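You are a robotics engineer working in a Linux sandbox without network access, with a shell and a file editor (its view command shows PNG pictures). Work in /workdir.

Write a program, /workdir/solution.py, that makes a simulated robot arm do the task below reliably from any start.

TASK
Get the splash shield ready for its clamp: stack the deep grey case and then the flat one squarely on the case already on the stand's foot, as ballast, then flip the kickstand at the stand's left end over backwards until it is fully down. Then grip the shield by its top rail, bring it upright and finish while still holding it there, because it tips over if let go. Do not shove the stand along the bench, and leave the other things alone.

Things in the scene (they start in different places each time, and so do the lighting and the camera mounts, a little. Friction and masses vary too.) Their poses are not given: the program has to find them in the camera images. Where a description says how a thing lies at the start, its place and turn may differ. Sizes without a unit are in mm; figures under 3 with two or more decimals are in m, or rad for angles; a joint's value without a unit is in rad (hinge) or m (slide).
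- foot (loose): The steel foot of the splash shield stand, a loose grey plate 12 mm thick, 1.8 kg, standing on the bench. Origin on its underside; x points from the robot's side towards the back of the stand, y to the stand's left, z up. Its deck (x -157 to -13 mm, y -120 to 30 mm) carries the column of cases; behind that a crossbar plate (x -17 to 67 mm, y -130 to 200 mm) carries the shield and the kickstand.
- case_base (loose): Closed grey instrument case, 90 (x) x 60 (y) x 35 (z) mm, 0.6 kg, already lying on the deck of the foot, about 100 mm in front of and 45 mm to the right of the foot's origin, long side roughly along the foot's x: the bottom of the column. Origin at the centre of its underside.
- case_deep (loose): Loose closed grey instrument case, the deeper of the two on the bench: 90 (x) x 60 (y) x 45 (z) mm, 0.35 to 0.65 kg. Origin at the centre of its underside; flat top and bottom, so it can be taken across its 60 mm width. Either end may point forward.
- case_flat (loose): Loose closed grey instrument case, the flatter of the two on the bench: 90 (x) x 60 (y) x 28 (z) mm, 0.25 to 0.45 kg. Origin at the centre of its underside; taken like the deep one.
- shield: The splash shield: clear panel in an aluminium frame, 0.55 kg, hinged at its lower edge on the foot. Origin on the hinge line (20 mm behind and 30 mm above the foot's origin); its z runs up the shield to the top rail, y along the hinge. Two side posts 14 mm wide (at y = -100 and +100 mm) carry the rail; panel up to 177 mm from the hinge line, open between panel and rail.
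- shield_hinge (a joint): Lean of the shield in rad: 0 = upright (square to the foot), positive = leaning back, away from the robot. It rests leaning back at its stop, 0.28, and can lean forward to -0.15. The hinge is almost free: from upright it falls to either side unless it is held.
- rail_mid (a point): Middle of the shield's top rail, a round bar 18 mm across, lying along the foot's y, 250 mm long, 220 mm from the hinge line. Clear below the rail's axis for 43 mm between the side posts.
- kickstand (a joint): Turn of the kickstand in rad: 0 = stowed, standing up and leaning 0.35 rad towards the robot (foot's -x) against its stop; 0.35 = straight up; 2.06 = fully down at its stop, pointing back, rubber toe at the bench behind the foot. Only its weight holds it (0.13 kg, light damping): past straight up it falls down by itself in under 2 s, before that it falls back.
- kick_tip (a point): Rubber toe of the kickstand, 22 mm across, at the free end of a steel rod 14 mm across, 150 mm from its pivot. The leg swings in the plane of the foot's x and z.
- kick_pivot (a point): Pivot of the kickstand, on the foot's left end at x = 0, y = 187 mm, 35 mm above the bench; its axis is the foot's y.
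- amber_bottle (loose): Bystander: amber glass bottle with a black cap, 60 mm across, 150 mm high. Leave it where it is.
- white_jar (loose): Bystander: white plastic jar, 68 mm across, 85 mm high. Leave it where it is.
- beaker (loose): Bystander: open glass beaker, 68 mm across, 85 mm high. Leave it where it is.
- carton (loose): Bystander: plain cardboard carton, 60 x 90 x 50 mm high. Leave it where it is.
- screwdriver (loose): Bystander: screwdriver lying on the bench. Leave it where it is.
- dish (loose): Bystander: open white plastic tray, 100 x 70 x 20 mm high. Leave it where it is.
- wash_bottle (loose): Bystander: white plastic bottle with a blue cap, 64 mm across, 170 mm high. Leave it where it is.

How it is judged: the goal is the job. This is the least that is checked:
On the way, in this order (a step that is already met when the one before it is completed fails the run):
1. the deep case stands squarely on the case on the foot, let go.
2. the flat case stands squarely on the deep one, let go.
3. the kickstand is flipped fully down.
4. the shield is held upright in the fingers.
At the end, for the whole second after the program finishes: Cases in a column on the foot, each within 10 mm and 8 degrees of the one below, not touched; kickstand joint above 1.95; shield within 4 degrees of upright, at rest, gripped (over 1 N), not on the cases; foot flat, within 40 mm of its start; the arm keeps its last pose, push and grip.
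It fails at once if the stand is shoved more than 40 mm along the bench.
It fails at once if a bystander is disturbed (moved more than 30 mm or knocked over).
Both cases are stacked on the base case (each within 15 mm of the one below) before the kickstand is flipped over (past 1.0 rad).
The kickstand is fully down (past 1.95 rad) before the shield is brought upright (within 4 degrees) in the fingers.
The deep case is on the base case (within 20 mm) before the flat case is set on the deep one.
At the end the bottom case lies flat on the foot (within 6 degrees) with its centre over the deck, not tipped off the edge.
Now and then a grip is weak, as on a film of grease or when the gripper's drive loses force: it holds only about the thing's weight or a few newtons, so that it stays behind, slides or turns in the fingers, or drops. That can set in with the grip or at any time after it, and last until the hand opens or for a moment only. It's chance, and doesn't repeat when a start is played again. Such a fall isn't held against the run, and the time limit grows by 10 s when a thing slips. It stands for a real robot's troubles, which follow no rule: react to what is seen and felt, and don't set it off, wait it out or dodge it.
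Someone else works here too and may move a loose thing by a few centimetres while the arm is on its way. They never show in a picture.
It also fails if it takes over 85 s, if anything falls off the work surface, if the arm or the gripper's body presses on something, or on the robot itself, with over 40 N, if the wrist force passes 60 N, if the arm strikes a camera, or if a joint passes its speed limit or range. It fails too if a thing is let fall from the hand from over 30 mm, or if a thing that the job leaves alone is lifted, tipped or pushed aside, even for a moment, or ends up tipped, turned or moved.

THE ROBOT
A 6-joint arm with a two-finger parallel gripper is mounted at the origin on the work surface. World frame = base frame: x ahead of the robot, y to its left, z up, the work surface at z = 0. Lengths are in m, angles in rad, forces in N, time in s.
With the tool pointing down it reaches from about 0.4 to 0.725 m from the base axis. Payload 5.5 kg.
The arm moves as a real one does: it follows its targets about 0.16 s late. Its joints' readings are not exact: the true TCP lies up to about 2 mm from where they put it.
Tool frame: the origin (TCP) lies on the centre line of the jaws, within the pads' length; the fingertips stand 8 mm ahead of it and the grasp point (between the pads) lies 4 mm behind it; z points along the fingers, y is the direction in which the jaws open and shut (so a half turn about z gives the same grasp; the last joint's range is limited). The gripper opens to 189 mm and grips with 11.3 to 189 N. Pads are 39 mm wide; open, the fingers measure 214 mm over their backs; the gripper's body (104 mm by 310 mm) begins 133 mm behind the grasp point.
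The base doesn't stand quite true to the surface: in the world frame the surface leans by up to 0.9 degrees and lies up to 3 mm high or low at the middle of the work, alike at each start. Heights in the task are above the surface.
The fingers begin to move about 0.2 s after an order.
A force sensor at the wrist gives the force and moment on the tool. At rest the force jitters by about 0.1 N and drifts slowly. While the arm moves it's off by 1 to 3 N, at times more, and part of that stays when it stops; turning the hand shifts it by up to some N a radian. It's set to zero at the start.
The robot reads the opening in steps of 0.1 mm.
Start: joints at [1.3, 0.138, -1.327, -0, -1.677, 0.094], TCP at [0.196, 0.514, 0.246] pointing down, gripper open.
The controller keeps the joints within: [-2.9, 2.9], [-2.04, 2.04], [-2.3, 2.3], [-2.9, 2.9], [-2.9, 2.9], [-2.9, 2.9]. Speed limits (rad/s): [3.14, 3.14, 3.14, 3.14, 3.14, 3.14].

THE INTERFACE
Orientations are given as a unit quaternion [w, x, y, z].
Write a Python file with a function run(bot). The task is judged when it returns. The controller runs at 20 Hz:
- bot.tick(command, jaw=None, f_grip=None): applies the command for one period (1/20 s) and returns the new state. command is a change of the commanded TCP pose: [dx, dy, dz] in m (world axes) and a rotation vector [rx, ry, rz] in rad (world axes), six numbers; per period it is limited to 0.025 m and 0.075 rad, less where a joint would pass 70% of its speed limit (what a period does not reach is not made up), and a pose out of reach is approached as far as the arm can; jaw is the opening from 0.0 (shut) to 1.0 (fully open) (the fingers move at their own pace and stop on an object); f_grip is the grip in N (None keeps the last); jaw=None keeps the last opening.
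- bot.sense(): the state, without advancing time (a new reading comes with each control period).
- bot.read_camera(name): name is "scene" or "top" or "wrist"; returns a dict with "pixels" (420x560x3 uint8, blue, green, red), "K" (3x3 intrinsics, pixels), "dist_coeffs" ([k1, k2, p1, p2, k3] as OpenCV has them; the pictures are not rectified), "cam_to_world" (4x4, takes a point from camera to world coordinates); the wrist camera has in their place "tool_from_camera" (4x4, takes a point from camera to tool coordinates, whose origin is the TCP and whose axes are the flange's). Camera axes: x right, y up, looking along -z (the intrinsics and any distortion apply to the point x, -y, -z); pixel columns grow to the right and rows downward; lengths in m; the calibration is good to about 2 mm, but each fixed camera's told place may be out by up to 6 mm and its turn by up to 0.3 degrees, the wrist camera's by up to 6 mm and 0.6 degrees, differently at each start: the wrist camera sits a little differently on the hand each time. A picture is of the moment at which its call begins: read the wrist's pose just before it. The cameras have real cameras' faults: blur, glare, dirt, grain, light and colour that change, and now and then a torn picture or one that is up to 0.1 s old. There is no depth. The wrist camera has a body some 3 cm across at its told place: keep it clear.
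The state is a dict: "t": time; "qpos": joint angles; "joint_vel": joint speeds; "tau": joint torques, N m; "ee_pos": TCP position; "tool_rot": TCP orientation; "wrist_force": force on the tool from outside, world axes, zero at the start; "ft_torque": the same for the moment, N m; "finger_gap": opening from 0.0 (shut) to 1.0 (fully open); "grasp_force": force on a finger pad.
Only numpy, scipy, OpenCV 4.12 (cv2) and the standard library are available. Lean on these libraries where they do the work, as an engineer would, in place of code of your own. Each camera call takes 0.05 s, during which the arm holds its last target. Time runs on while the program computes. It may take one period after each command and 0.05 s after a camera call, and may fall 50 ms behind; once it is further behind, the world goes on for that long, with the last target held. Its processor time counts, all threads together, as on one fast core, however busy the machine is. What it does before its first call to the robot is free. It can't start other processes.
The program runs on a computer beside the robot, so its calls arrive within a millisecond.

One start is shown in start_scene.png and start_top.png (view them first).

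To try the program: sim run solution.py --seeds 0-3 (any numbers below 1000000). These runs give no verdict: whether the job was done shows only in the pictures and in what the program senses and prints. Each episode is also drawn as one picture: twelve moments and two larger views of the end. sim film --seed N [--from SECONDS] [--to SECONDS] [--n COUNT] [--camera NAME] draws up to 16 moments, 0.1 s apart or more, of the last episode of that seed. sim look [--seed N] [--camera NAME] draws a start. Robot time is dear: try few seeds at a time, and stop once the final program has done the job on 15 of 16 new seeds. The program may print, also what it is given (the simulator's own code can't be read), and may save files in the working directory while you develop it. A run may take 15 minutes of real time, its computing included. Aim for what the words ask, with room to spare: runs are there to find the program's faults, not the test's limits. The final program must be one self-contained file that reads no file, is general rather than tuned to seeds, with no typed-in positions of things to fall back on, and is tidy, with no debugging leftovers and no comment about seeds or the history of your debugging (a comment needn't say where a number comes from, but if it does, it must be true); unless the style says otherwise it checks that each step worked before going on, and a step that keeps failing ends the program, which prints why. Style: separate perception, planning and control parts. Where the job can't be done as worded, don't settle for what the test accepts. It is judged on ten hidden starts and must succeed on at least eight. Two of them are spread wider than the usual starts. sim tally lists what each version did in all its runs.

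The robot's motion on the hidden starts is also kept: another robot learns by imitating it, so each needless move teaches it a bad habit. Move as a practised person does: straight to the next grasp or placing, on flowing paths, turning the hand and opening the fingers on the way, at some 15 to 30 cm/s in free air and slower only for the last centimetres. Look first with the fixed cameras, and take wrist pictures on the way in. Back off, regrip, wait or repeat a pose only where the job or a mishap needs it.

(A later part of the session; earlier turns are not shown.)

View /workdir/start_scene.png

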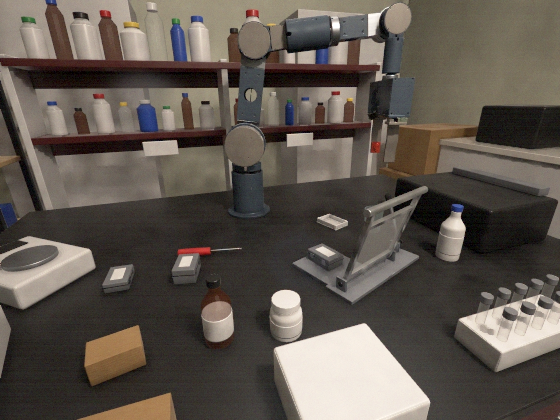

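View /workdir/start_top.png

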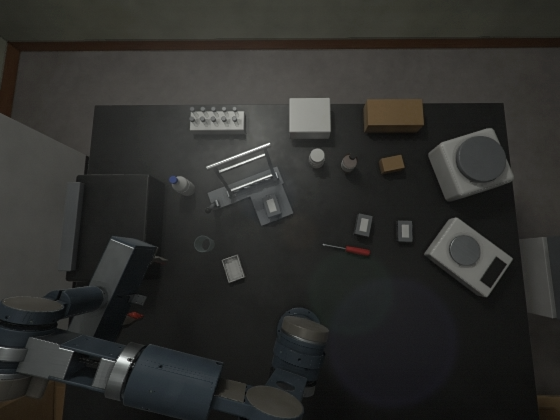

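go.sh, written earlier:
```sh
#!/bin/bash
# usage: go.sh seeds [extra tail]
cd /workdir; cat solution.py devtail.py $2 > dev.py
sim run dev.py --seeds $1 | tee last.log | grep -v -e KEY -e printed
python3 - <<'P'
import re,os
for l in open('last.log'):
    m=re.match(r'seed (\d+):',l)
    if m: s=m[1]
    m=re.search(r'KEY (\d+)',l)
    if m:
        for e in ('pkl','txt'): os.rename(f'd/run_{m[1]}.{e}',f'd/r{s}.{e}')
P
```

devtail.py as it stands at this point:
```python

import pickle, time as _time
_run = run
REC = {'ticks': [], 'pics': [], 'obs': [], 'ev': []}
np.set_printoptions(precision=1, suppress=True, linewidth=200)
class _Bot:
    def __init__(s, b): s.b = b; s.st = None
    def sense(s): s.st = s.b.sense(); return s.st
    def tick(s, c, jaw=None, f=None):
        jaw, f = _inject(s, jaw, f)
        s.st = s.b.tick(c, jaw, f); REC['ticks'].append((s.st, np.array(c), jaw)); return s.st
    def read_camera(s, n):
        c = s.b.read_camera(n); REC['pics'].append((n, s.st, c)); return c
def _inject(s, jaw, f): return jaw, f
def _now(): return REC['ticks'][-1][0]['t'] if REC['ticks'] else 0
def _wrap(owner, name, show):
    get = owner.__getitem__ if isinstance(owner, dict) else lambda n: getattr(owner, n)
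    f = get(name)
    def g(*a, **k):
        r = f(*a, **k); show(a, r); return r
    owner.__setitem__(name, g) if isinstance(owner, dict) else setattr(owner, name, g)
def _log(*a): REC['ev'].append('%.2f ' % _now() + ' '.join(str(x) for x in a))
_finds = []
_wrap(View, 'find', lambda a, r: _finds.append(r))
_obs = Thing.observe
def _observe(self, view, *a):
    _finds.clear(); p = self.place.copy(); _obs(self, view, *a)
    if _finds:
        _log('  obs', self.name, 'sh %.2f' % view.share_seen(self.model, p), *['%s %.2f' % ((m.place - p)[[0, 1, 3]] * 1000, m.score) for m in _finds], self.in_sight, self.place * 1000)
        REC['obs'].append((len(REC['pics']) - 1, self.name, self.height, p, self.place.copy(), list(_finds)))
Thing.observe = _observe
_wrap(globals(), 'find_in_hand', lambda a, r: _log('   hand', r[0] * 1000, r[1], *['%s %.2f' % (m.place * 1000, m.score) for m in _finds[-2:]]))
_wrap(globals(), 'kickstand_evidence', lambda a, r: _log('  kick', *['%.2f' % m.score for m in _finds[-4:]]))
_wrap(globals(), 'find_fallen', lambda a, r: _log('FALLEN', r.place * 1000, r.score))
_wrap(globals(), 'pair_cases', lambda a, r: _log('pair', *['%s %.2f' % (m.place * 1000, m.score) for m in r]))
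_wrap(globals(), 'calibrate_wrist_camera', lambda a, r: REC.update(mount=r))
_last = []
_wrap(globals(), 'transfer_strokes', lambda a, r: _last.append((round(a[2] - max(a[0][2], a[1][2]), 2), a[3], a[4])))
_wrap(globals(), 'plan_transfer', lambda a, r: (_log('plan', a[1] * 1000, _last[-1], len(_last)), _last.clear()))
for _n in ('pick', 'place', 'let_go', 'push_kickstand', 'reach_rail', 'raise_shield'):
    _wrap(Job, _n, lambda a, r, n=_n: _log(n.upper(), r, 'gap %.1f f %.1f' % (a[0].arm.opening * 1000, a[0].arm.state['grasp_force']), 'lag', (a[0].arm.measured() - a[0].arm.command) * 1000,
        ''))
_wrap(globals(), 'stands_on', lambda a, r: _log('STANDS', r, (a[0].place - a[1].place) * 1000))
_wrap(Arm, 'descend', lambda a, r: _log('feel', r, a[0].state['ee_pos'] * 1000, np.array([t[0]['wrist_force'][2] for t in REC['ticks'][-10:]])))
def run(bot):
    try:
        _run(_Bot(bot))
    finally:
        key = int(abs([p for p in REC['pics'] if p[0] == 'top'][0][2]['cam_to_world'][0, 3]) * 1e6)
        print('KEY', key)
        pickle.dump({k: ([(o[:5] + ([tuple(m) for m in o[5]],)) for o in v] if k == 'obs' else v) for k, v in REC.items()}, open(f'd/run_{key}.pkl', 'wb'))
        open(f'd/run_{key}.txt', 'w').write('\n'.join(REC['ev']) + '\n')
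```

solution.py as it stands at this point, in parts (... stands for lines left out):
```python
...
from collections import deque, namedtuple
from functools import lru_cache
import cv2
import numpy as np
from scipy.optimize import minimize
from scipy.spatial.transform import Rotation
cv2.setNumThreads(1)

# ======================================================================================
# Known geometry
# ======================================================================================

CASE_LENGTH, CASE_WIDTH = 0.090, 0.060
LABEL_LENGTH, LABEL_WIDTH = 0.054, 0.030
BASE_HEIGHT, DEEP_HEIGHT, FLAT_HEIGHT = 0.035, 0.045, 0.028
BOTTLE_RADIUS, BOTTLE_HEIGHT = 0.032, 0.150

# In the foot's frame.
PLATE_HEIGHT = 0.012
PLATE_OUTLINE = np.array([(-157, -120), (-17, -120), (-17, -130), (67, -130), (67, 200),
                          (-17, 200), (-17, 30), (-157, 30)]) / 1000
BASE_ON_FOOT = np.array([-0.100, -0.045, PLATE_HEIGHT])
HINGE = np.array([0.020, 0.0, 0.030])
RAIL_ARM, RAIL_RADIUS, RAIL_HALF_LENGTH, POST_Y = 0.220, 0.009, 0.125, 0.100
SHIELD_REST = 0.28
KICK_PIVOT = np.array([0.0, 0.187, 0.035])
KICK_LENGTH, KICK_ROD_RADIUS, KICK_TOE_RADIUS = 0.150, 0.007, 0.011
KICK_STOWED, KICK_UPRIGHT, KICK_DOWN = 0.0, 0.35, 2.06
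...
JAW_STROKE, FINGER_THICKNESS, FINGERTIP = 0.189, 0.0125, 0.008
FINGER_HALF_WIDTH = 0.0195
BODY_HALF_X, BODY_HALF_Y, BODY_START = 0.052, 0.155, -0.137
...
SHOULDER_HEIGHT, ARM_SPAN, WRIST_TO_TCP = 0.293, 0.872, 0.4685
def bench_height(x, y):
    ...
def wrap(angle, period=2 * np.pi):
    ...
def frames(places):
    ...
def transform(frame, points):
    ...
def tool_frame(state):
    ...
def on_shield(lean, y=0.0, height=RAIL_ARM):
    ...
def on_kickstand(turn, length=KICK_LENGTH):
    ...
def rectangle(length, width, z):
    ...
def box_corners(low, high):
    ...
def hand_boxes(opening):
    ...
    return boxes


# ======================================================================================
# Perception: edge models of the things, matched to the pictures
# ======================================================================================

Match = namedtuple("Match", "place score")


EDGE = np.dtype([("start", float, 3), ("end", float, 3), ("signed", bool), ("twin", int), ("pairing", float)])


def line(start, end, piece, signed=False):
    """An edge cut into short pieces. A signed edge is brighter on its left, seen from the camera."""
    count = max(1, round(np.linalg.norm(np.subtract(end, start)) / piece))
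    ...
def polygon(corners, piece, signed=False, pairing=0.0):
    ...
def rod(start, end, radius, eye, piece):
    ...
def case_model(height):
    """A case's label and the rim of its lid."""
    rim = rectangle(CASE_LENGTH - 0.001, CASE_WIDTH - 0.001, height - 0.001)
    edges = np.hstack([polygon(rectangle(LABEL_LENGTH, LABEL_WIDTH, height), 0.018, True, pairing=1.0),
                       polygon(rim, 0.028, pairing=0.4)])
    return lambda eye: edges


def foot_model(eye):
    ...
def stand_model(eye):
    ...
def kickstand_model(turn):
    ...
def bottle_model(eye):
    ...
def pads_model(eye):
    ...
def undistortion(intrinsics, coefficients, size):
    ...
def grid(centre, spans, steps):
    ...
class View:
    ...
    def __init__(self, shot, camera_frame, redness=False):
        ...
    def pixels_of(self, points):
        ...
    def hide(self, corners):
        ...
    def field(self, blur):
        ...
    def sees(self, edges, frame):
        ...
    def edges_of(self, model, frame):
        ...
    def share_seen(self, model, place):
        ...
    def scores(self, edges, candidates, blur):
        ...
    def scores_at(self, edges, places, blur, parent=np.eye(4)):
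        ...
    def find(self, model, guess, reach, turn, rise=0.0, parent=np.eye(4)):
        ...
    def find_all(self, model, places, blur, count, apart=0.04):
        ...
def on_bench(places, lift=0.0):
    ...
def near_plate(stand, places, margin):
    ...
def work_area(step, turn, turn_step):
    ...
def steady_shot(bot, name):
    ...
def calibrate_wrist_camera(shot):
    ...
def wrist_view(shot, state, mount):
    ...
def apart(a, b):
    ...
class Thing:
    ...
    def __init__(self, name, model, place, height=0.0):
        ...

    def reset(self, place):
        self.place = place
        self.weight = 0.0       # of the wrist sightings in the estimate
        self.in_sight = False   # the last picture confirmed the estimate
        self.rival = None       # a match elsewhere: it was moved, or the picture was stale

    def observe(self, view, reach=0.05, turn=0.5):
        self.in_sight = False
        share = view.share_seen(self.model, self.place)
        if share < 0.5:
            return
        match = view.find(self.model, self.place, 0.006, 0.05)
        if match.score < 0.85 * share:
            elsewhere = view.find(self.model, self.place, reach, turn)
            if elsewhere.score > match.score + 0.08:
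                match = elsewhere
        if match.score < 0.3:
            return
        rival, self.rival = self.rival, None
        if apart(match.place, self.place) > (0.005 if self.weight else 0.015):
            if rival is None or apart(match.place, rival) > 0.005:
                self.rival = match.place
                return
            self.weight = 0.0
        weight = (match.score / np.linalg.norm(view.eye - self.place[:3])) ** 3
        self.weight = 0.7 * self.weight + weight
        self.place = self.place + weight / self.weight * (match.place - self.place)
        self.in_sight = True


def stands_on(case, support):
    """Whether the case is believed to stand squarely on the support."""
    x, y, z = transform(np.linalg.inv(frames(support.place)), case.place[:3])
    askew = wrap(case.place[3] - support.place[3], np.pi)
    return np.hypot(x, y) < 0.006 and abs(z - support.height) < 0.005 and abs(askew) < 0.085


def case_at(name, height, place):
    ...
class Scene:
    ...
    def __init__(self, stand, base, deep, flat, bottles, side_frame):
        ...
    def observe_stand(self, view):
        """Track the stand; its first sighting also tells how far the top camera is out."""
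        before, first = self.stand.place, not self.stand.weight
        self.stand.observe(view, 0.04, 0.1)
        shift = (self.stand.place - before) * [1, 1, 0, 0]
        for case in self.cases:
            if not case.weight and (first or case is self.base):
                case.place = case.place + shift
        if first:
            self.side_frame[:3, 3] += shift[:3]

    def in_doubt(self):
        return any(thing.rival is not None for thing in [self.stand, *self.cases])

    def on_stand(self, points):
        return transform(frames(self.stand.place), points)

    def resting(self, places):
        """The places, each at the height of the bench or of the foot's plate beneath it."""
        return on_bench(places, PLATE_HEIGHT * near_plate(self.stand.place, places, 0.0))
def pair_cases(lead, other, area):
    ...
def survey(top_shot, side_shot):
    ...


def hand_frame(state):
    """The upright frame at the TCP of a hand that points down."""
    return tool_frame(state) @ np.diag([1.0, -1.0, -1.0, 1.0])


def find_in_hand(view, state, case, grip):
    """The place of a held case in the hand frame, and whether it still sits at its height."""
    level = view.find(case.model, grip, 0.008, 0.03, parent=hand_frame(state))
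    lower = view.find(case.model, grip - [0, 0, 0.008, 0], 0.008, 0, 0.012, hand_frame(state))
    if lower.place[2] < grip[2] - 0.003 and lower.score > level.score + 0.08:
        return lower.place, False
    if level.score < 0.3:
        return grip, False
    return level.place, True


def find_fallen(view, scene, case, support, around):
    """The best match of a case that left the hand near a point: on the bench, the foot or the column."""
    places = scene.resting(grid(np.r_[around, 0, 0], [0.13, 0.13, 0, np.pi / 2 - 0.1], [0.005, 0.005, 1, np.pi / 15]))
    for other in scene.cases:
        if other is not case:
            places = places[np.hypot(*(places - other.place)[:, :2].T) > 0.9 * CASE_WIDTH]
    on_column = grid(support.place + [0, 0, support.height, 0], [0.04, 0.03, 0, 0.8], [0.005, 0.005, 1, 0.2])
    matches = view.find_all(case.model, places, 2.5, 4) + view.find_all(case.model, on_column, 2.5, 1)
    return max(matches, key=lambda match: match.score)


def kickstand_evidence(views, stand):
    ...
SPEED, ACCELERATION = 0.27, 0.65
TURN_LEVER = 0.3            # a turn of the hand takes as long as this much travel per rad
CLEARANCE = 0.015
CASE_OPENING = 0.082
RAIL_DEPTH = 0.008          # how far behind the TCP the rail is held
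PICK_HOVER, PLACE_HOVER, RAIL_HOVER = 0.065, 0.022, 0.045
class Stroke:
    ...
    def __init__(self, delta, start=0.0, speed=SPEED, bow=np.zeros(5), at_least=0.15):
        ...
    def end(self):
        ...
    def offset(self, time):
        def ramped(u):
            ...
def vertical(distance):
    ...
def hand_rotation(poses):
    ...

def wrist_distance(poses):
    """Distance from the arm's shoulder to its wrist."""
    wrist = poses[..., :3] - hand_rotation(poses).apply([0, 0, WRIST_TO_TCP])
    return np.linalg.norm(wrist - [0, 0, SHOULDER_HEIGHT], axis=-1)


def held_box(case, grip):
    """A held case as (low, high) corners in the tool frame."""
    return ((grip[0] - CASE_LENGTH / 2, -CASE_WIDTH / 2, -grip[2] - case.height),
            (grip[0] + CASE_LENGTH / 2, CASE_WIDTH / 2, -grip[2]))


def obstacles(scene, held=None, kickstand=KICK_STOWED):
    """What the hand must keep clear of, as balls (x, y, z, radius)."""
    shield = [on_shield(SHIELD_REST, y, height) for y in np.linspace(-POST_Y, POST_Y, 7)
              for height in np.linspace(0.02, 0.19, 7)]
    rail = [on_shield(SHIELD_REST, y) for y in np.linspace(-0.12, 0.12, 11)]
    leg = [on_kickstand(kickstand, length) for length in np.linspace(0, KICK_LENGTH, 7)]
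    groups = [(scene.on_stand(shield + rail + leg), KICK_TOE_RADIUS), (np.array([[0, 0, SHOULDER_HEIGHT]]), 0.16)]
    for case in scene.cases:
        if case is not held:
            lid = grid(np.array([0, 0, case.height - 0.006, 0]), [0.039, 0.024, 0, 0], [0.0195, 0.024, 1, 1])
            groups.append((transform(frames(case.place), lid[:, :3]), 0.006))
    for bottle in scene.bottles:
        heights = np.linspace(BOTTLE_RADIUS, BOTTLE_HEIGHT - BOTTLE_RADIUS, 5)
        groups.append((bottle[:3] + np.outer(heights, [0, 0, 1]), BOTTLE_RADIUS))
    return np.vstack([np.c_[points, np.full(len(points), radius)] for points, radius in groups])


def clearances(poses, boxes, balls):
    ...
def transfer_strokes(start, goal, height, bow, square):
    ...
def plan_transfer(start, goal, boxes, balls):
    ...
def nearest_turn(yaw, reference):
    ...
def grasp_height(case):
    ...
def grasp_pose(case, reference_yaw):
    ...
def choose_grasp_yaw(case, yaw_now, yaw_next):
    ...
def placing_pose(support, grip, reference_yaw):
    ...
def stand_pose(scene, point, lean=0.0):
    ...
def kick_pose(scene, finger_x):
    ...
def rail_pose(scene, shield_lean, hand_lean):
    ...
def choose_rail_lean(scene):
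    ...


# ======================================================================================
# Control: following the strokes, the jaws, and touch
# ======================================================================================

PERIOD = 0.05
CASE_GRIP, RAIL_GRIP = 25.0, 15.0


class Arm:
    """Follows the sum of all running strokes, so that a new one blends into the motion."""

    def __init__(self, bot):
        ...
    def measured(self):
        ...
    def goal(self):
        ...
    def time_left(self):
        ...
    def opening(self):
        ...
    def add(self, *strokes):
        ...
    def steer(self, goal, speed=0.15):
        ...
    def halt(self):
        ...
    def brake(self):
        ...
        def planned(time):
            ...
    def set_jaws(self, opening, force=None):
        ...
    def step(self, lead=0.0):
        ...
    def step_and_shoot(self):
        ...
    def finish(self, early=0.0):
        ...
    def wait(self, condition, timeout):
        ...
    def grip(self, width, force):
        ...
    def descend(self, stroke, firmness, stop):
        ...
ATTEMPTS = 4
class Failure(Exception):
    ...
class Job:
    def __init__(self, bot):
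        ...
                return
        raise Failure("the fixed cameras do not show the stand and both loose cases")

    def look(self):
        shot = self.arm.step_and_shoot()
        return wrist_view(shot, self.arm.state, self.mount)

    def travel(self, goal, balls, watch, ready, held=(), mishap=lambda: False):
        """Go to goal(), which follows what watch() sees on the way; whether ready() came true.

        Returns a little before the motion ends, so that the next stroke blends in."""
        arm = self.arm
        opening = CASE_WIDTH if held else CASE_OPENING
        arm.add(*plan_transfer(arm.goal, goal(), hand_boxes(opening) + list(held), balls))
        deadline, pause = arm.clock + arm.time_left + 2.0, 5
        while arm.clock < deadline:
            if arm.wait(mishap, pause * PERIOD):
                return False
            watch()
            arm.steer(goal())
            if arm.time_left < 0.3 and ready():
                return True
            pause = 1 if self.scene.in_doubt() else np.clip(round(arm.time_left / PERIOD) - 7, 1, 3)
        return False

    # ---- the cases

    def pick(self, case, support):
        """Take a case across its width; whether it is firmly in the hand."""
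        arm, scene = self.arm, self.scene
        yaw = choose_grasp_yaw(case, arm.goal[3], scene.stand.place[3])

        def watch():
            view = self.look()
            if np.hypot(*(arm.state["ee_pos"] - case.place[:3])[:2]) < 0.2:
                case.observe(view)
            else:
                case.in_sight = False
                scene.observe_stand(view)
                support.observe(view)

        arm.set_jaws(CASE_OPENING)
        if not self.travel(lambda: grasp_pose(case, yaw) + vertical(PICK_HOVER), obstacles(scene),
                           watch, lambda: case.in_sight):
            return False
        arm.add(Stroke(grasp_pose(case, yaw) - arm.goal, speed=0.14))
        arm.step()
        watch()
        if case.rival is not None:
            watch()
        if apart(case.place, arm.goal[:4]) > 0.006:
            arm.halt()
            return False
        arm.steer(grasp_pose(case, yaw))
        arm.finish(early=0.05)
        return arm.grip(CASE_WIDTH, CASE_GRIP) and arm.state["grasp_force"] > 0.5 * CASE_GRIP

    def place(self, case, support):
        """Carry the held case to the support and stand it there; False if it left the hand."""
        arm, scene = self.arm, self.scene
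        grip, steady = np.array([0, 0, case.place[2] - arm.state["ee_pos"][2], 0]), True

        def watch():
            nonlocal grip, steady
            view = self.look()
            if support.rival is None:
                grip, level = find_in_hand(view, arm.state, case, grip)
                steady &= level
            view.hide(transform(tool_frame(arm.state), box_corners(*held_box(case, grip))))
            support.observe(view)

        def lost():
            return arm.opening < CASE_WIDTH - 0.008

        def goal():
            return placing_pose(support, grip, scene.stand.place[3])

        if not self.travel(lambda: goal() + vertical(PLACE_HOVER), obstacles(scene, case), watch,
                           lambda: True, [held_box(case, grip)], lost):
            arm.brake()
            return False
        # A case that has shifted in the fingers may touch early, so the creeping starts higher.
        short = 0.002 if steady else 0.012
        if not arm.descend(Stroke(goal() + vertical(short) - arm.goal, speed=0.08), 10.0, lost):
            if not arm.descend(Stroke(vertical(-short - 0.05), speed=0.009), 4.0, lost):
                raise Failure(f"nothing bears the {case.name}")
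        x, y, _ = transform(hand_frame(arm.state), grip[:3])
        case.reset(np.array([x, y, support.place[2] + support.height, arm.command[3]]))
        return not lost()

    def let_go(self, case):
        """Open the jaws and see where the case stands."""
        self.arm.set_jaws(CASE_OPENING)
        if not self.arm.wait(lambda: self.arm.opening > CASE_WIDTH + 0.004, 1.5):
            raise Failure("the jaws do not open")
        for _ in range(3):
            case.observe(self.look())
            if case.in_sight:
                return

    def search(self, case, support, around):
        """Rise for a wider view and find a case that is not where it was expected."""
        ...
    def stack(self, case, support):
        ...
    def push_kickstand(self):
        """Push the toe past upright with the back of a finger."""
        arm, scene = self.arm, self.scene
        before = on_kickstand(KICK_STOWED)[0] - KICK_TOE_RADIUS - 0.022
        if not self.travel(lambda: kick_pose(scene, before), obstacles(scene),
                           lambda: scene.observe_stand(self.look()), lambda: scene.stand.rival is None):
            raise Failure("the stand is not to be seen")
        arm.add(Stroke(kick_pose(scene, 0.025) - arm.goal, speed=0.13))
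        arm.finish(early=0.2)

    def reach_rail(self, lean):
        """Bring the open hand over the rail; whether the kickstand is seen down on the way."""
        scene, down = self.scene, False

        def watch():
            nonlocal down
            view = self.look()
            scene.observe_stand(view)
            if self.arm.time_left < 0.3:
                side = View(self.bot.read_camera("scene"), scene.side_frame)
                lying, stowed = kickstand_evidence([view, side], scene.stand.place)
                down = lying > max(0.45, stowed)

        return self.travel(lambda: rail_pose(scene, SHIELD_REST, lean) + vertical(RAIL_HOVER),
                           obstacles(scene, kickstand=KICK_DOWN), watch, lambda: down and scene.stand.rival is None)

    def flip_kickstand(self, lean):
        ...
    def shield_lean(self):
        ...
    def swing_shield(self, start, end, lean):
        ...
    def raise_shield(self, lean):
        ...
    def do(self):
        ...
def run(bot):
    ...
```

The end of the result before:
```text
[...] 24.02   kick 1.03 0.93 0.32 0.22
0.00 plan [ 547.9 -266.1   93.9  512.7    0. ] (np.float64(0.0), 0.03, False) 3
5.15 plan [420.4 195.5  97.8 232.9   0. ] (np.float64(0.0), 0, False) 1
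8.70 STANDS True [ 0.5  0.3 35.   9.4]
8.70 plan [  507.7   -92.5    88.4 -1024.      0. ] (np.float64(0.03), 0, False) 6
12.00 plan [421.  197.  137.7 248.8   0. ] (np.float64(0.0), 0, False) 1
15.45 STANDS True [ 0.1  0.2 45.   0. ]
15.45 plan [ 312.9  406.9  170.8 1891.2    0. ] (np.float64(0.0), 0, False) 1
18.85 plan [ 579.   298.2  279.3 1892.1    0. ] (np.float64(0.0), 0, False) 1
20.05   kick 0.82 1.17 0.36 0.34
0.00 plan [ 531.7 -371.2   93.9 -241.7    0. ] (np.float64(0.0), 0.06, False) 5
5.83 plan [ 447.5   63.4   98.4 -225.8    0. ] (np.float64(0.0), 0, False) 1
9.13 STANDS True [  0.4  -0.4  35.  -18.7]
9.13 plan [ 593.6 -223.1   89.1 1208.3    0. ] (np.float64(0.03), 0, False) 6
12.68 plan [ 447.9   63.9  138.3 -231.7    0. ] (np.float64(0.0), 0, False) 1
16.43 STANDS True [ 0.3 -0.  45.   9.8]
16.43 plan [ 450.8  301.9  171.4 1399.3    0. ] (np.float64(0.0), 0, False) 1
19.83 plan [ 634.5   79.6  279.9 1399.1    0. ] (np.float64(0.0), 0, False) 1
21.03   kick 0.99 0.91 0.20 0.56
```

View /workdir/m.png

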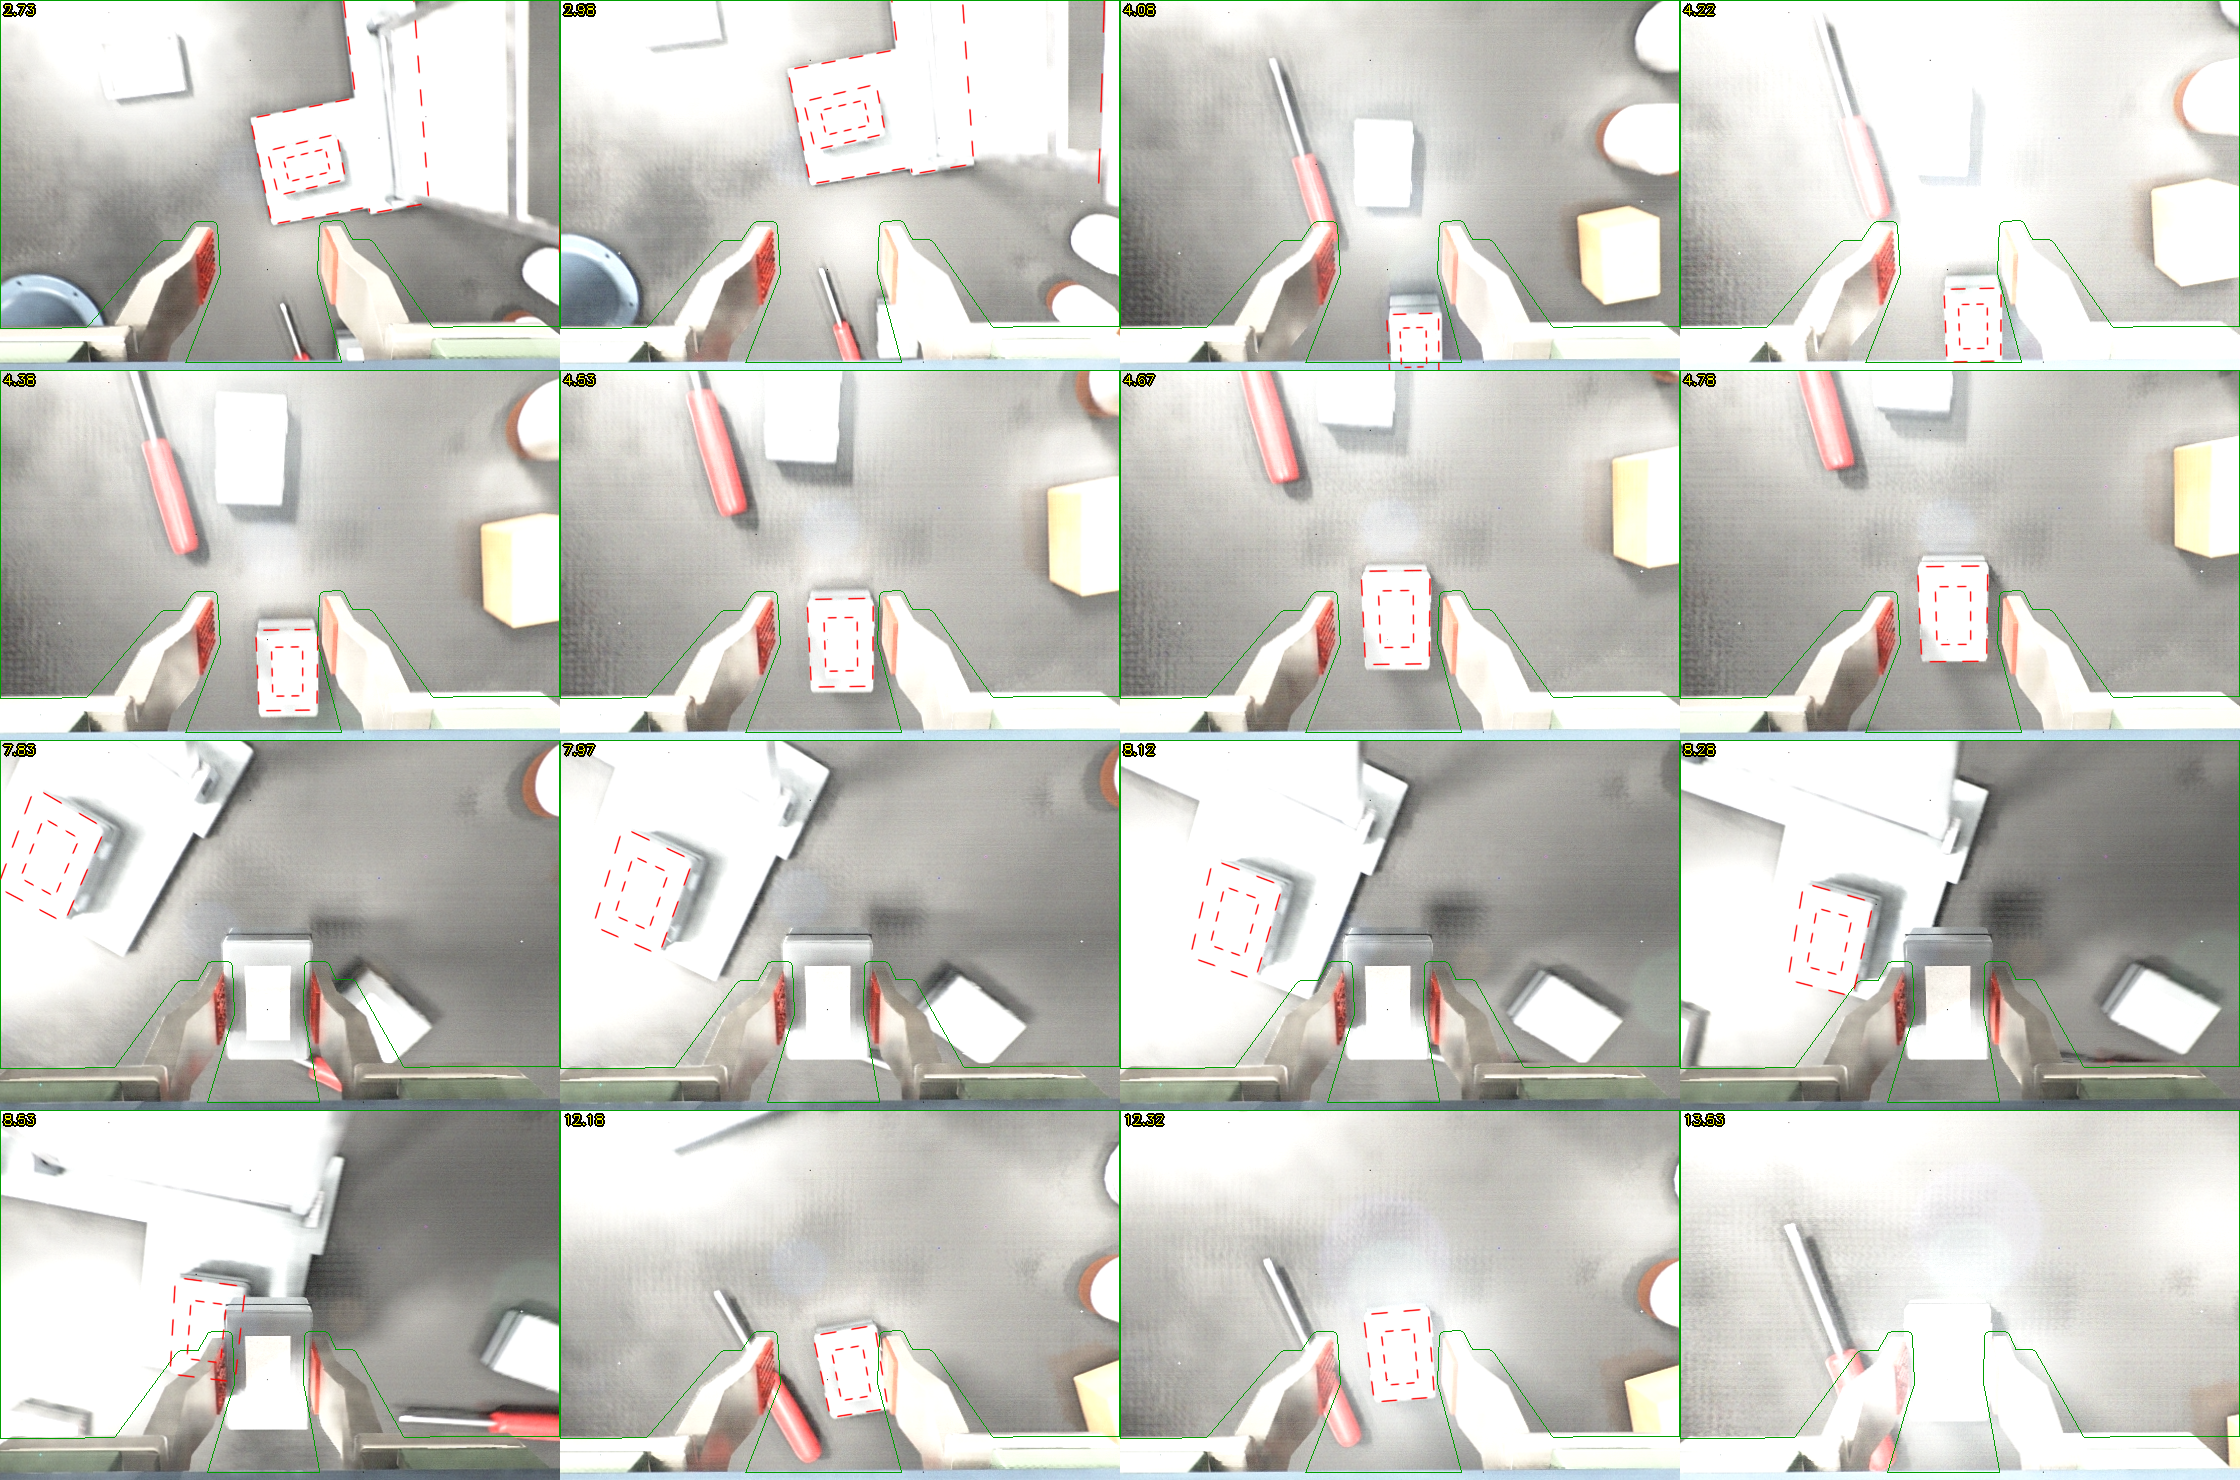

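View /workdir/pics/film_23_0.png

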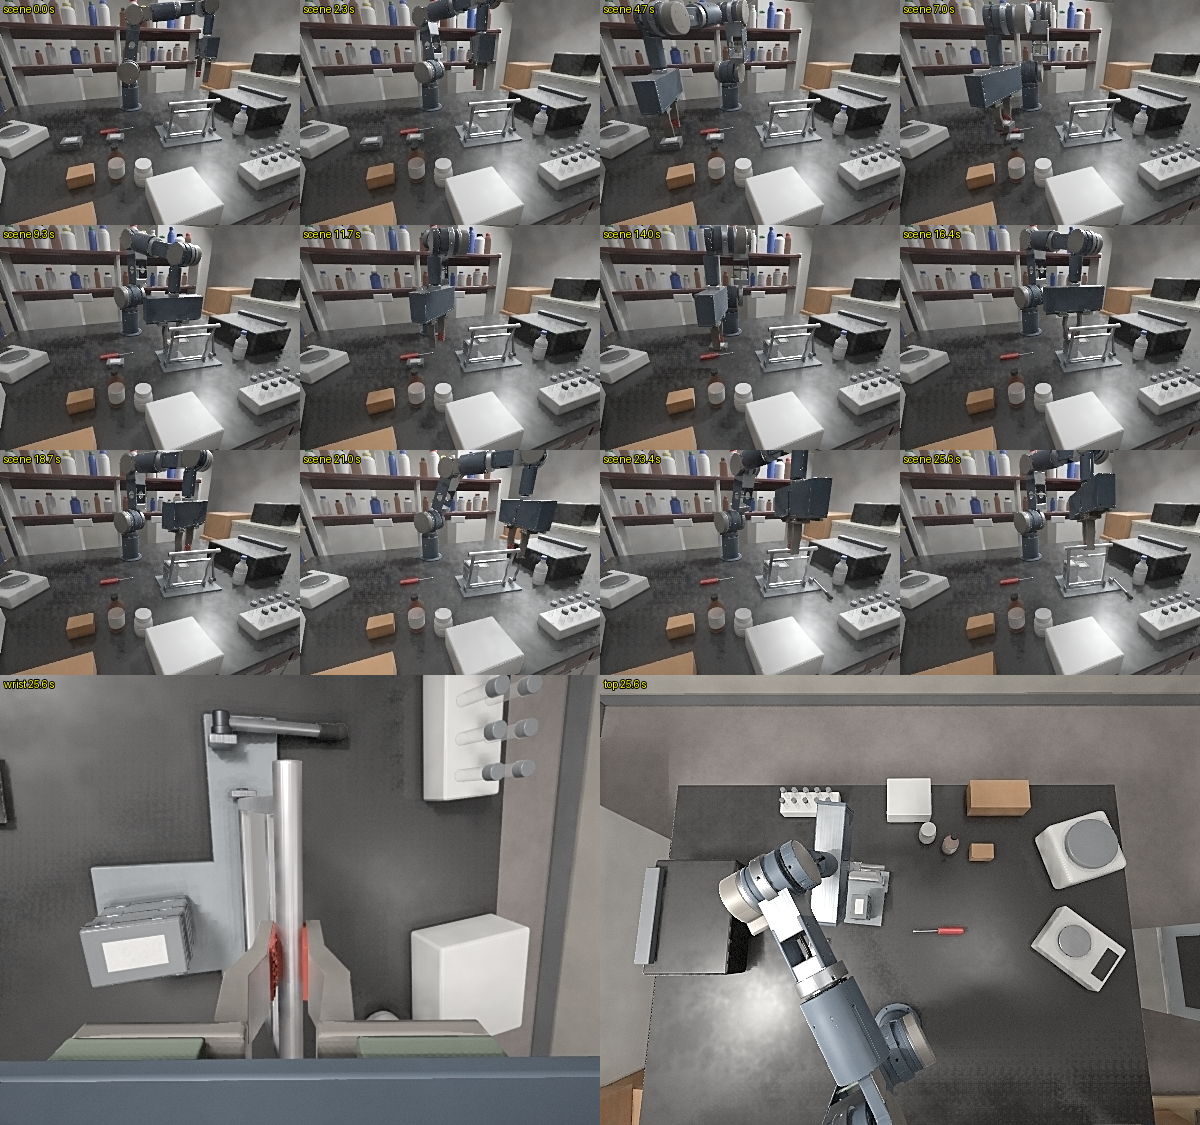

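```bash
cd /workdir; cat > t6.py <<'E'
import pickle,numpy as np,solution as S
from scipy.optimize import minimize
np.set_printoptions(precision=1,suppress=True,linewidth=200)
for sd in (1,9,12,15):
    R=pickle.load(open(f'd/r{sd}.pkl','rb'))
    out=[]
    for n,s,c in R['pics']:
        if n=='wrist' and s['grasp_force']>20:
            h,z=(.045,-.0277) if s['t']<10.5 else (.028,-.0228)
            v=S.wrist_view(c,s,R['mount']); P=S.hand_frame(s)
            m=v.find(S.case_model(h),np.array([0,0,z,0]),.005,.03,parent=P)
            if m.score<.85: continue
            row=[]
            for (L,W,dz,sg) in ((.054,.030,0,1),(.089,.059,.001,0)):
                for ax in (0,1):
                    for sign in (-1,1):
                        ds=np.arange(-3,3.01,.1)/1000; sc=[]
                        for d in ds:
                            r=S.rectangle(L+2*d*(ax==0),W+2*d*(ax==1),h-dz); k={(0,1):1,(0,-1):3,(1,-1):0,(1,1):2}[ax,sign]
                            sc.append(v.scores(S.line(r[k],r[(k+1)%4],.01,bool(sg)),P@S.frames([m.place]),.7)[0])
                        row.append(ds[np.argmax(sc)]*1000)
            out.append(row)
    print(sd,len(out),np.median(out,0),np.std(out,0))
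E
python3 t6.py
cat > al.py <<'E'
"""alignment of the cases in the stand's frame, from pictures that show both"""
import pickle,sys,numpy as np,solution as S
np.set_printoptions(precision=1,suppress=True,linewidth=200)
for sd in sys.argv[1:]:
    R=pickle.load(open(f'd/r{sd}.pkl','rb'))
    st=[o[4] for o in R['obs'] if o[1]=='stand'][-1]
    last={o[1]:o[4] for o in R['obs']}
    rel=[o for o in R['obs'] if o[1]!='stand' and o[4][2]>.03]
    t_deep=R['pics'][[o for o in rel if o[1]=='deep case'][0][0]][1]['t']; fl=[o for o in rel if o[1]=='flat case']
    t_flat=R['pics'][fl[0][0]][1]['t'] if fl else 99
    res={}
    for n,s,c in R['pics']:
        if n!='wrist' or s['grasp_force']>5 or s['finger_gap']<.38: continue
        k,h=('base case',.035) if s['t']<t_deep else ('deep case',.045) if s['t']<t_flat else ('flat case',.028)
        v=S.wrist_view(c,s,R['mount'])
        if v.share_seen(S.case_model(h),last[k])<.9 or v.share_seen(S.foot_model,st)<.55: continue
        f=v.find(S.foot_model,st,.008,.02); m=v.find(S.case_model(h),last[k],.015,.15)
        res.setdefault(k,[]).append(np.r_[S.transform(np.linalg.inv(S.frames(f.place)),m.place[:3])[:2]*1000,np.degrees(S.wrap(m.place[3]-f.place[3],np.pi)),m.score*f.score])
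    P=[]
    for k in ('base case','deep case','flat case'):
        a=np.array(res.get(k,[[np.nan]*4])); a=a[np.argsort(-a[:,3])[:5]]; P.append(np.median(a,0))
    print(sd,'deep-base',(P[1]-P[0])[:3],'flat-deep',(P[2]-P[1])[:3],'q',np.array(P)[:,3])
E
python3 al.py 0 1 9 12 15; sed -n 40,62p d/r9.txt
```

```text
1 18 [ 1.1  0.6  0.2  0.  -0.   1.2 -1.6  0.1] [0.2 0.2 0.2 0.1 0.2 1.4 0.6 0.4]
9 17 [ 1.   0.6  0.4  0.3  0.   1.  -1.7  0.2] [0.3 0.3 0.1 0.1 0.4 1.  0.2 1.1]
12 22 [ 1.   0.7  0.3  0.2 -0.3  0.7 -2.3 -1.4] [0.2 0.1 0.1 0.1 0.2 0.7 1.4 0.4]
15 9 [ 1.1  1.   0.3  0.5  0.   0.6 -0.2 -0.4] [0.2 0.2 0.1 0.2 0.4 0.1 1.4 0.5]
0 deep-base [ 3.8  2.  -0.1] flat-deep [-3.6  0.5 -0.8] q [0.2 0.3 0.6]
1 deep-base [-1.4  2.  -0.1] flat-deep [0.7 1.1 0.9] q [1.3 1.  1.2]
9 deep-base [-0.1  2.7 -0.9] flat-deep [-0.2  1.3 -0.1] q [1.5 1.  1.2]
12 deep-base [-0.7  1.7  0.7] flat-deep [ 0.8 -0.1  0. ] q [1.1 1.2 1.2]
15 deep-base [-1.7  0.  -0.3] flat-deep [-0.4 -0.   0.3] q [1. 1. 1.]
8.57   obs base case sh 1.00 [-5.5  1.6 14.9] 0.33 [-5.5  1.6 14.9] 0.33 True [419.4 133.2  13.  549.4]
8.82    hand [ -1.   -0.2 -27.7 -19. ] True [ -1.   -0.2 -27.7 -19. ] 0.86 [  1.3  -0.2 -23.3  -9.5] 1.00
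8.82   obs base case sh 1.00 [2.2 0.  0. ] 0.30 [  50.2  -45.5 -137.5] 0.28 True [420.6 133.2  13.  549.4]
9.07    hand [ -0.7   0.  -27.7   0. ] True [ -0.7   0.  -27.7   0. ] 0.88 [  1.3  -0.2 -23.3 -19. ] 1.02
9.07   obs base case sh 0.95 [  2.    0.3 -50.9] 0.39 [  2.    0.3 -50.9] 0.39 True [422.  133.4  13.  514.8]
9.32    hand [ -1.    0.  -27.7  -9.5] True [ -1.    0.  -27.7  -9.5] 0.90 [  1.6  -0.3 -22.8   0. ] 0.96
9.32   obs base case sh 0.65 [ 2.5 -0.3 36.1] 0.28 [-11.4  20.5 -72.2] 0.29 False [422.  133.4  13.  514.8]
9.52    hand [ -0.7   0.  -27.7  -9.5] True [ -0.7   0.  -27.7  -9.5] 0.91 [  1.3  -0.3 -23.3  -9.5] 1.01
9.82 feel False [422.8 130.9  93.2] [-4.1 -6.2 -5.  -6.2 -5.3 -3.7 -3.6 -2.9 -4.1 -4.4]
11.42 feel True [422.7 134.   75.4] [-3.7 -4.4 -4.3 -3.8 -3.8 -4.3 -4.1 -4.  -4.   9.7]
11.42 PLACE True gap 60.2 f 24.9 lag [ 0.1  0.2  1.9 -0.   0.1] 
11.72   obs deep case sh 1.00 [0.5 0.2 9.5] 1.16 True [422.5 133.9  48.  524.3]
11.72 LET_GO None gap 76.2 f 0.0 lag [ 0.2  0.1 -0.3 -0.   0.1] 
11.72 STANDS True [ 0.6  0.4 35.   9.5]
11.72 plan [ 591.1 -400.7   89.3 1511.2    0. ] (np.float64(0.03), 0, False) 6
12.07   obs stand sh 0.54 [-0.3  0.5  2.6] 0.65 True [495.5 210.2   1.  440.6]
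12.07   obs deep case sh 1.00 [0. 0. 0.] 1.15 True [422.5 133.9  48.  524.3]
12.32   obs stand sh 0.64 [0.3 0.  0. ] 0.75 True [495.6 210.2   1.  440.6]
12.32   obs deep case sh 1.00 [  0.    0.3 -10.9] 1.15 True [422.5 134.   48.  520.2]
12.57   obs stand sh 0.56 [-0.3  0.  -6.3] 0.70 True [495.5 210.2   1.  438.8]
12.57   obs deep case sh 0.75 [-0.6  0.9 11.1] 0.68 True [422.5 134.1  48.  521.2]
12.82   obs deep case sh 0.95 [ -1.2   0.9 -22.8] 0.75 [ -1.2   0.9 -22.8] 0.75 True [422.3 134.2  48.  517.9]
13.07   obs deep case sh 1.00 [-2.5  1.3  0. ] 0.53 [-2.5  1.3  0. ] 0.53 True [422.1 134.3  48.  517.9]
```

```bash
cd /workdir; cat > ed.py <<'E'
class Ed:
    def __init__(s,f): s.f=f; s.s=open(f).read()
    def rep(s,a,b):
        assert a in s.s,a
        s.s=s.s.replace(a,b)
    def between(s,a,b,new):
        i=s.s.index(a);j=s.s.index(b,i) if b else len(s.s); s.s=s.s[:i]+new+s.s[j:]
    def save(s): open(s.f,'w').write(s.s)
E
python3 - <<'E'
from ed import Ed
e=Ed('solution.py');rep,between=e.rep,e.between
rep("0.054, 0.030","0.0558, 0.0305");rep("rectangle(CASE_LENGTH - 0.001, CASE_WIDTH - 0.001,","rectangle(CASE_LENGTH - 0.0005, CASE_WIDTH - 0.0015,")
rep("25.0, 15.0","20.0, 15.0")
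between("    def observe(self, view, reach","def stands_on",'''    def blend(self, match, distance):
        """Take in a sighting; near and clear ones count most."""
        weight = (match.score / distance) ** 3
        self.weight = max(self.weight - weight / 2, self.weight / 2) + weight
        self.place = self.place + weight / self.weight * (match.place - self.place)
        self.in_sight = True

    def observe(self, view, reach=0.05, turn=0.5):
        """Update the estimate. A jump is believed only when two pictures running show it clearly."""
        rival, self.rival, self.in_sight = self.rival, None, False
        share = view.share_seen(self.model, self.place)
        if share < 0.5:
            return
        distance = np.linalg.norm(view.eye - self.place[:3])
        gate = max(0.006, 0.012 * distance) if self.weight else 0.015
        match = view.find(self.model, self.place, 0.003, 0.04)
        to_beat = max(match.score + 0.1, 0.38)
        if match.score < share or not self.weight:
            match = max(match, view.find(self.model, self.place, reach, turn), key=lambda m: m.score)
        if apart(match.place, self.place) < gate:
            if match.score > FAINT:
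                self.blend(match, distance)
        elif match.score > to_beat or (match.score > 0.7 and apart(match.place, self.place) < 0.015):
            if rival is not None and apart(match.place, rival) < gate:
                self.weight = 0.0
                self.blend(match, distance)
            else:
                self.rival = match.place


''')
rep('''        match = view.find(self.model, self.place, 0.003, 0.04)
        to_beat = max(match.score + 0.1, 0.38)
        if match.score < share or not self.weight:
            match = max(match, view.find(self.model, self.place, reach, turn), key=lambda m: m.score)
        if apart(match.place, self.place) < gate:
            if match.score > FAINT:
                self.blend(match, distance)
        elif match.score > to_beat or (match.score > 0.7 and apart(match.place, self.place) < 0.015):
            if rival is not None and apart(match.place, rival) < gate:
                self.weight = 0.0
                self.blend(match, distance)
            else:
                self.rival = match.place
''','''        match = view.find(self.model, self.place, 0.006, 0.05)
        if match.score < 0.85 * share:
            elsewhere = view.find(self.model, self.place, reach, turn)
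            if elsewhere.score > max(match.score + 0.1, PLAIN):
                match = elsewhere
        if apart(match.place, self.place) < gate:
            if match.score > FAINT:
                self.blend(match, distance)
        elif match.score > PLAIN:
            if rival is not None and apart(match.place, rival) < gate:
                self.weight = 0.0
                self.blend(match, distance)
            else:
                self.rival = match.place
''')
rep('Match = namedtuple("Match", "place score")\n','Match = namedtuple("Match", "place score")\nFAINT, PLAIN = 0.30, 0.42   # scores enough to confirm a place, and to propose a new one\n')
between("    def in_doubt","    def on_stand","")
between("def find_in_hand","def find_fallen",'''class HeldCase(Thing):
    """A case between the jaws; its place is in the hand frame."""

    def __init__(self, case, state):
        super().__init__(case.name, case.model, np.array([0, 0, case.place[2] - state["ee_pos"][2], 0]), case.height)
        self.weight = case.weight
        self.shifted = False

    def observe_in_hand(self, view, state):
        hand = hand_frame(state)
        match = view.find(self.model, self.place, 0.006, 0.03, parent=hand)
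        lower = view.find(self.model, self.place - [0, 0, 0.008, 0], 0.008, 0, 0.012, hand)
        if lower.place[2] < self.place[2] - 0.003 and lower.score > max(match.score + 0.1, 0.55):
            match = lower
        if match.score > 0.55 and np.linalg.norm((match.place - self.place)[[0, 2]]) > 0.0035:
            self.weight, self.shifted = 0.0, True
        if match.score > PLAIN:
            self.blend(match, np.linalg.norm(view.eye - state["ee_pos"]))

    def box(self):
        """Its (low, high) corners in the tool frame."""
        x, _, z, _ = self.place
        return (x - CASE_LENGTH / 2, -CASE_WIDTH / 2, -z - self.height), (x + CASE_LENGTH / 2, CASE_WIDTH / 2, -z)


''')
between("def held_box","def obstacles","")
rep('''        """Go to goal(), which follows what watch() sees on the way; whether ready() came true.

        Returns a little''','''        """Go to goal(), which follows what watch() sees on the way; whether ready() came true.

        watch() gives the thing it looked at, so that a doubt is settled by another look at once.
        Returns a little''')
rep("            watch()\n            arm.steer(goal())\n            if arm.time_left < 0.3 and ready():","            in_doubt = watch().rival is not None\n            arm.steer(goal())\n            if arm.time_left < 0.3 and not in_doubt and ready():")
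rep("1 if self.scene.in_doubt() else","1 if in_doubt else")
between('''        def watch():
            view = self.look()
            if np.hypot(*(arm''',"        arm.set_jaws(CASE_OPENING)\n        if not self.travel",'''        def watch():
            view = self.look()
            if np.hypot(*(arm.state["ee_pos"] - case.place[:3])[:2]) > 0.2:
                scene.observe_stand(view)
                support.observe(view)
                return support
            case.observe(view)
            if arm.time_left == 0 and not case.in_sight and case.rival is None:
                self.look_from_side(case)
            return case

''')
rep('''    def travel(self''','''    def side_view(self):
        return View(self.bot.read_camera("scene"), self.scene.side_frame)

    def look_from_side(self, case):
        """The fixed camera's opinion, for when glare blinds the wrist camera."""
        case.observe(self.side_view())
        if case.rival is not None:
            case.observe(self.side_view())

    def travel(self''')
rep('''        watch()
        if case.rival is not None:
            watch()
''','''        if watch().rival is not None:
            watch()
''')
between("        grip, steady = np.array","        def lost()",'''        held = HeldCase(case, arm.state)

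        def watch():
            view = self.look()
            held.observe_in_hand(view, arm.state)
            view.hide(transform(tool_frame(arm.state), box_corners(*held.box())))
            support.observe(view)
            return support

''')
rep("placing_pose(support, grip, scene","placing_pose(support, held.place, scene")
rep("[held_box(case, grip)]","[held.box()]");rep("0.002 if steady else 0.012","0.010 if held.shifted else 0.0015");rep("hand_frame(arm.state), grip[:3])","hand_frame(arm.state), held.place[:3])")
rep('''            if case.in_sight:
                return

''','''            if case.in_sight:
                return
        self.look_from_side(case)

''')
rep('''        if not self.travel(lambda: kick_pose(scene, before), obstacles(scene),
                           lambda: scene.observe_stand(self.look()), lambda: scene.stand.rival is None):
            raise Failure("the stand is not to be seen")''','''        if not self.travel(lambda: kick_pose(scene, before), obstacles(scene),
                           lambda: scene.observe_stand(self.look())):
            raise Failure("the pictures disagree on where the stand is")''')
rep("watch, ready, held=()","watch, ready=lambda: True, held=()");rep("""watch,
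                           lambda: True, [held.box()], lost)""","""watch,
                           held=[held.box()], mishap=lost)""")
rep("            self.side_frame[:3, 3] += shift[:3]\n","            self.side_frame[:3, 3] += shift[:3]\n        return self.stand\n")
rep('''                side = View(self.bot.read_camera("scene"), scene.side_frame)
                lying, stowed = kickstand_evidence([view, side], scene.stand.place)
                down = lying > max(0.45, stowed)
''','''                lying, stowed = kickstand_evidence([view, self.side_view()], scene.stand.place)
                down = lying > stowed + 0.15
            return scene.stand
''')
rep("lambda: down and scene.stand.rival is None","lambda: down")
e.save()
e=Ed('devtail.py')
e.between("_wrap(globals(), 'find_in_hand'","_wrap(globals(), 'kick","_wrap(HeldCase, 'observe_in_hand', lambda a, r: _log('   hand', a[0].place * 1000, a[0].shifted, *['%s %.2f' % (m.place * 1000, m.score) for m in _finds[-2:]]))\n")
e.save()
E
./go.sh 20-25;  python3 al.py 20 21 22 23 24 25; grep -e 'kick ' -e STANDS -e FALLEN d/r2[0-5].txt
```

```text
seed 20: ran (25.31 s, 0.31 s of it while the program computed)
  peaks (forces smoothed over 0.04 s; joint_speed as a share of its limit): {'wrist_N': 16.57, 'joint_speed': 0.23}; upsets: ['case_deep was moved 26 mm at 4.5 s']
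    Done: the shield is held -0.2 degrees from upright.
seed 21: ran (24.62 s, 0.32 s of it while the program computed)
  peaks (forces smoothed over 0.04 s; joint_speed as a share of its limit): {'wrist_N': 25.23, 'joint_speed': 0.27}
    Stopped: the shield is not held firmly upright.
seed 22: ran (27.49 s, 0.39 s of it while the program computed)
  peaks (forces smoothed over 0.04 s; joint_speed as a share of its limit): {'wrist_N': 13.03, 'joint_speed': 0.34}
    The deep case slipped out of the hand.
    The deep case is not squarely on the base case; trying again.
    Done: the shield is held 0.2 degrees from upright.
seed 23: ran (23.81 s, 0.26 s of it while the program computed)
  peaks (forces smoothed over 0.04 s; joint_speed as a share of its limit): {'wrist_N': 14.36, 'joint_speed': 0.38}; upsets: ['case_deep was moved 27 mm at 3.5 s']
    Done: the shield is held -0.2 degrees from upright.
seed 24: ran (30.59 s, 0.24 s of it while the program computed)
  peaks (forces smoothed over 0.04 s; joint_speed as a share of its limit): {'wrist_N': 12.56, 'joint_speed': 0.38}; upsets: ['case_deep was moved 35 mm at 3.8 s']
    The deep case is not squarely on the base case; trying again.
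    Done: the shield is held -0.0 degrees from upright.
seed 25: ran (21.8 s, 0.3 s of it while the program computed)
  peaks (forces smoothed over 0.04 s; joint_speed as a share of its limit): {'wrist_N': 16.26, 'joint_speed': 0.4}
    Done: the shield is held 0.5 degrees from upright.
seed 20 drawn, picture: /workdir/pics/film_29_20.png
seed 21 drawn, picture: /workdir/pics/film_29_21.png
seed 22 drawn, picture: /workdir/pics/film_29_22.png
seed 23 drawn, picture: /workdir/pics/film_29_23.png
seed 24 drawn, picture: /workdir/pics/film_29_24.png
seed 25 drawn, picture: /workdir/pics/film_29_25.png
6 run
20 deep-base [0.4 2.4 1.6] flat-deep [ 0.5  0.8 -0. ] q [1.4 0.9 1.1]
21 deep-base [-0.1  1.5 -0.7] flat-deep [0.2 0.7 0.6] q [1.4 1.1 1.3]
22 deep-base [-0.1  1.3  0.3] flat-deep [0.6 0.2 0.3] q [1.2 1.3 1.3]
23 deep-base [-0.4 -0.3 -0.2] flat-deep [-0.3 -1.5  0. ] q [1.1 0.4 0.5]
24 deep-base [ 3.3 -0.7 -0.6] flat-deep [ 0.5  0.6 -0.5] q [0.2 0.4 0.4]
25 deep-base [-0.2  1.5  0.1] flat-deep [ 0.3 -0.  -0. ] q [1.2 1.1 1.3]
d/r20.txt:10.86 STANDS True [ 0.5  0.6 35.   9.3]
d/r20.txt:17.11 STANDS True [ 0.5  0.2 45.  19.5]
d/r20.txt:21.51   kick 1.08 1.23 0.20 0.31
d/r21.txt:8.47 STANDS True [ 0.3  0.7 35.   9.4]
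d/r21.txt:13.72 STANDS True [ 0.5  0.4 45.   9.8]
d/r21.txt:18.32   kick 1.14 1.06 0.31 0.31
d/r22.txt:6.89 FALLEN [ 441.2 -329.8    1.2  462.3] 1.316616756916046
d/r22.txt:6.89 STANDS False [   7.3 -390.2  -12.1  590.1]
d/r22.txt:11.74 STANDS True [ 0.5 -0.1 35.   9.5]
d/r22.txt:19.34 STANDS True [ 0.5 -0.1 45.  19.9]
d/r22.txt:23.74   kick 0.97 0.97 0.19 0.35
d/r23.txt:9.16 STANDS True [ 0.4 -0.8 35.  -9.3]
d/r23.txt:15.46 STANDS True [ 1.7  0.2 45.   9.7]
d/r23.txt:20.06   kick 0.96 0.94 0.39 0.33
d/r24.txt:10.44 STANDS False [ 6.3 -1.  35.   9.4]
d/r24.txt:14.44 STANDS True [ 3.2 -0.4 35.  -0. ]
d/r24.txt:22.24 STANDS True [ 1.5 -0.2 45.   9.8]
d/r24.txt:26.84   kick 1.13 0.85 0.21 0.48
d/r25.txt:8.30 STANDS True [ 0.7  0.2 35.   0. ]
d/r25.txt:13.60 STANDS True [ 0.7  0.2 45.   9.9]
d/r25.txt:18.05   kick 0.96 0.95 0.33 0.51
```

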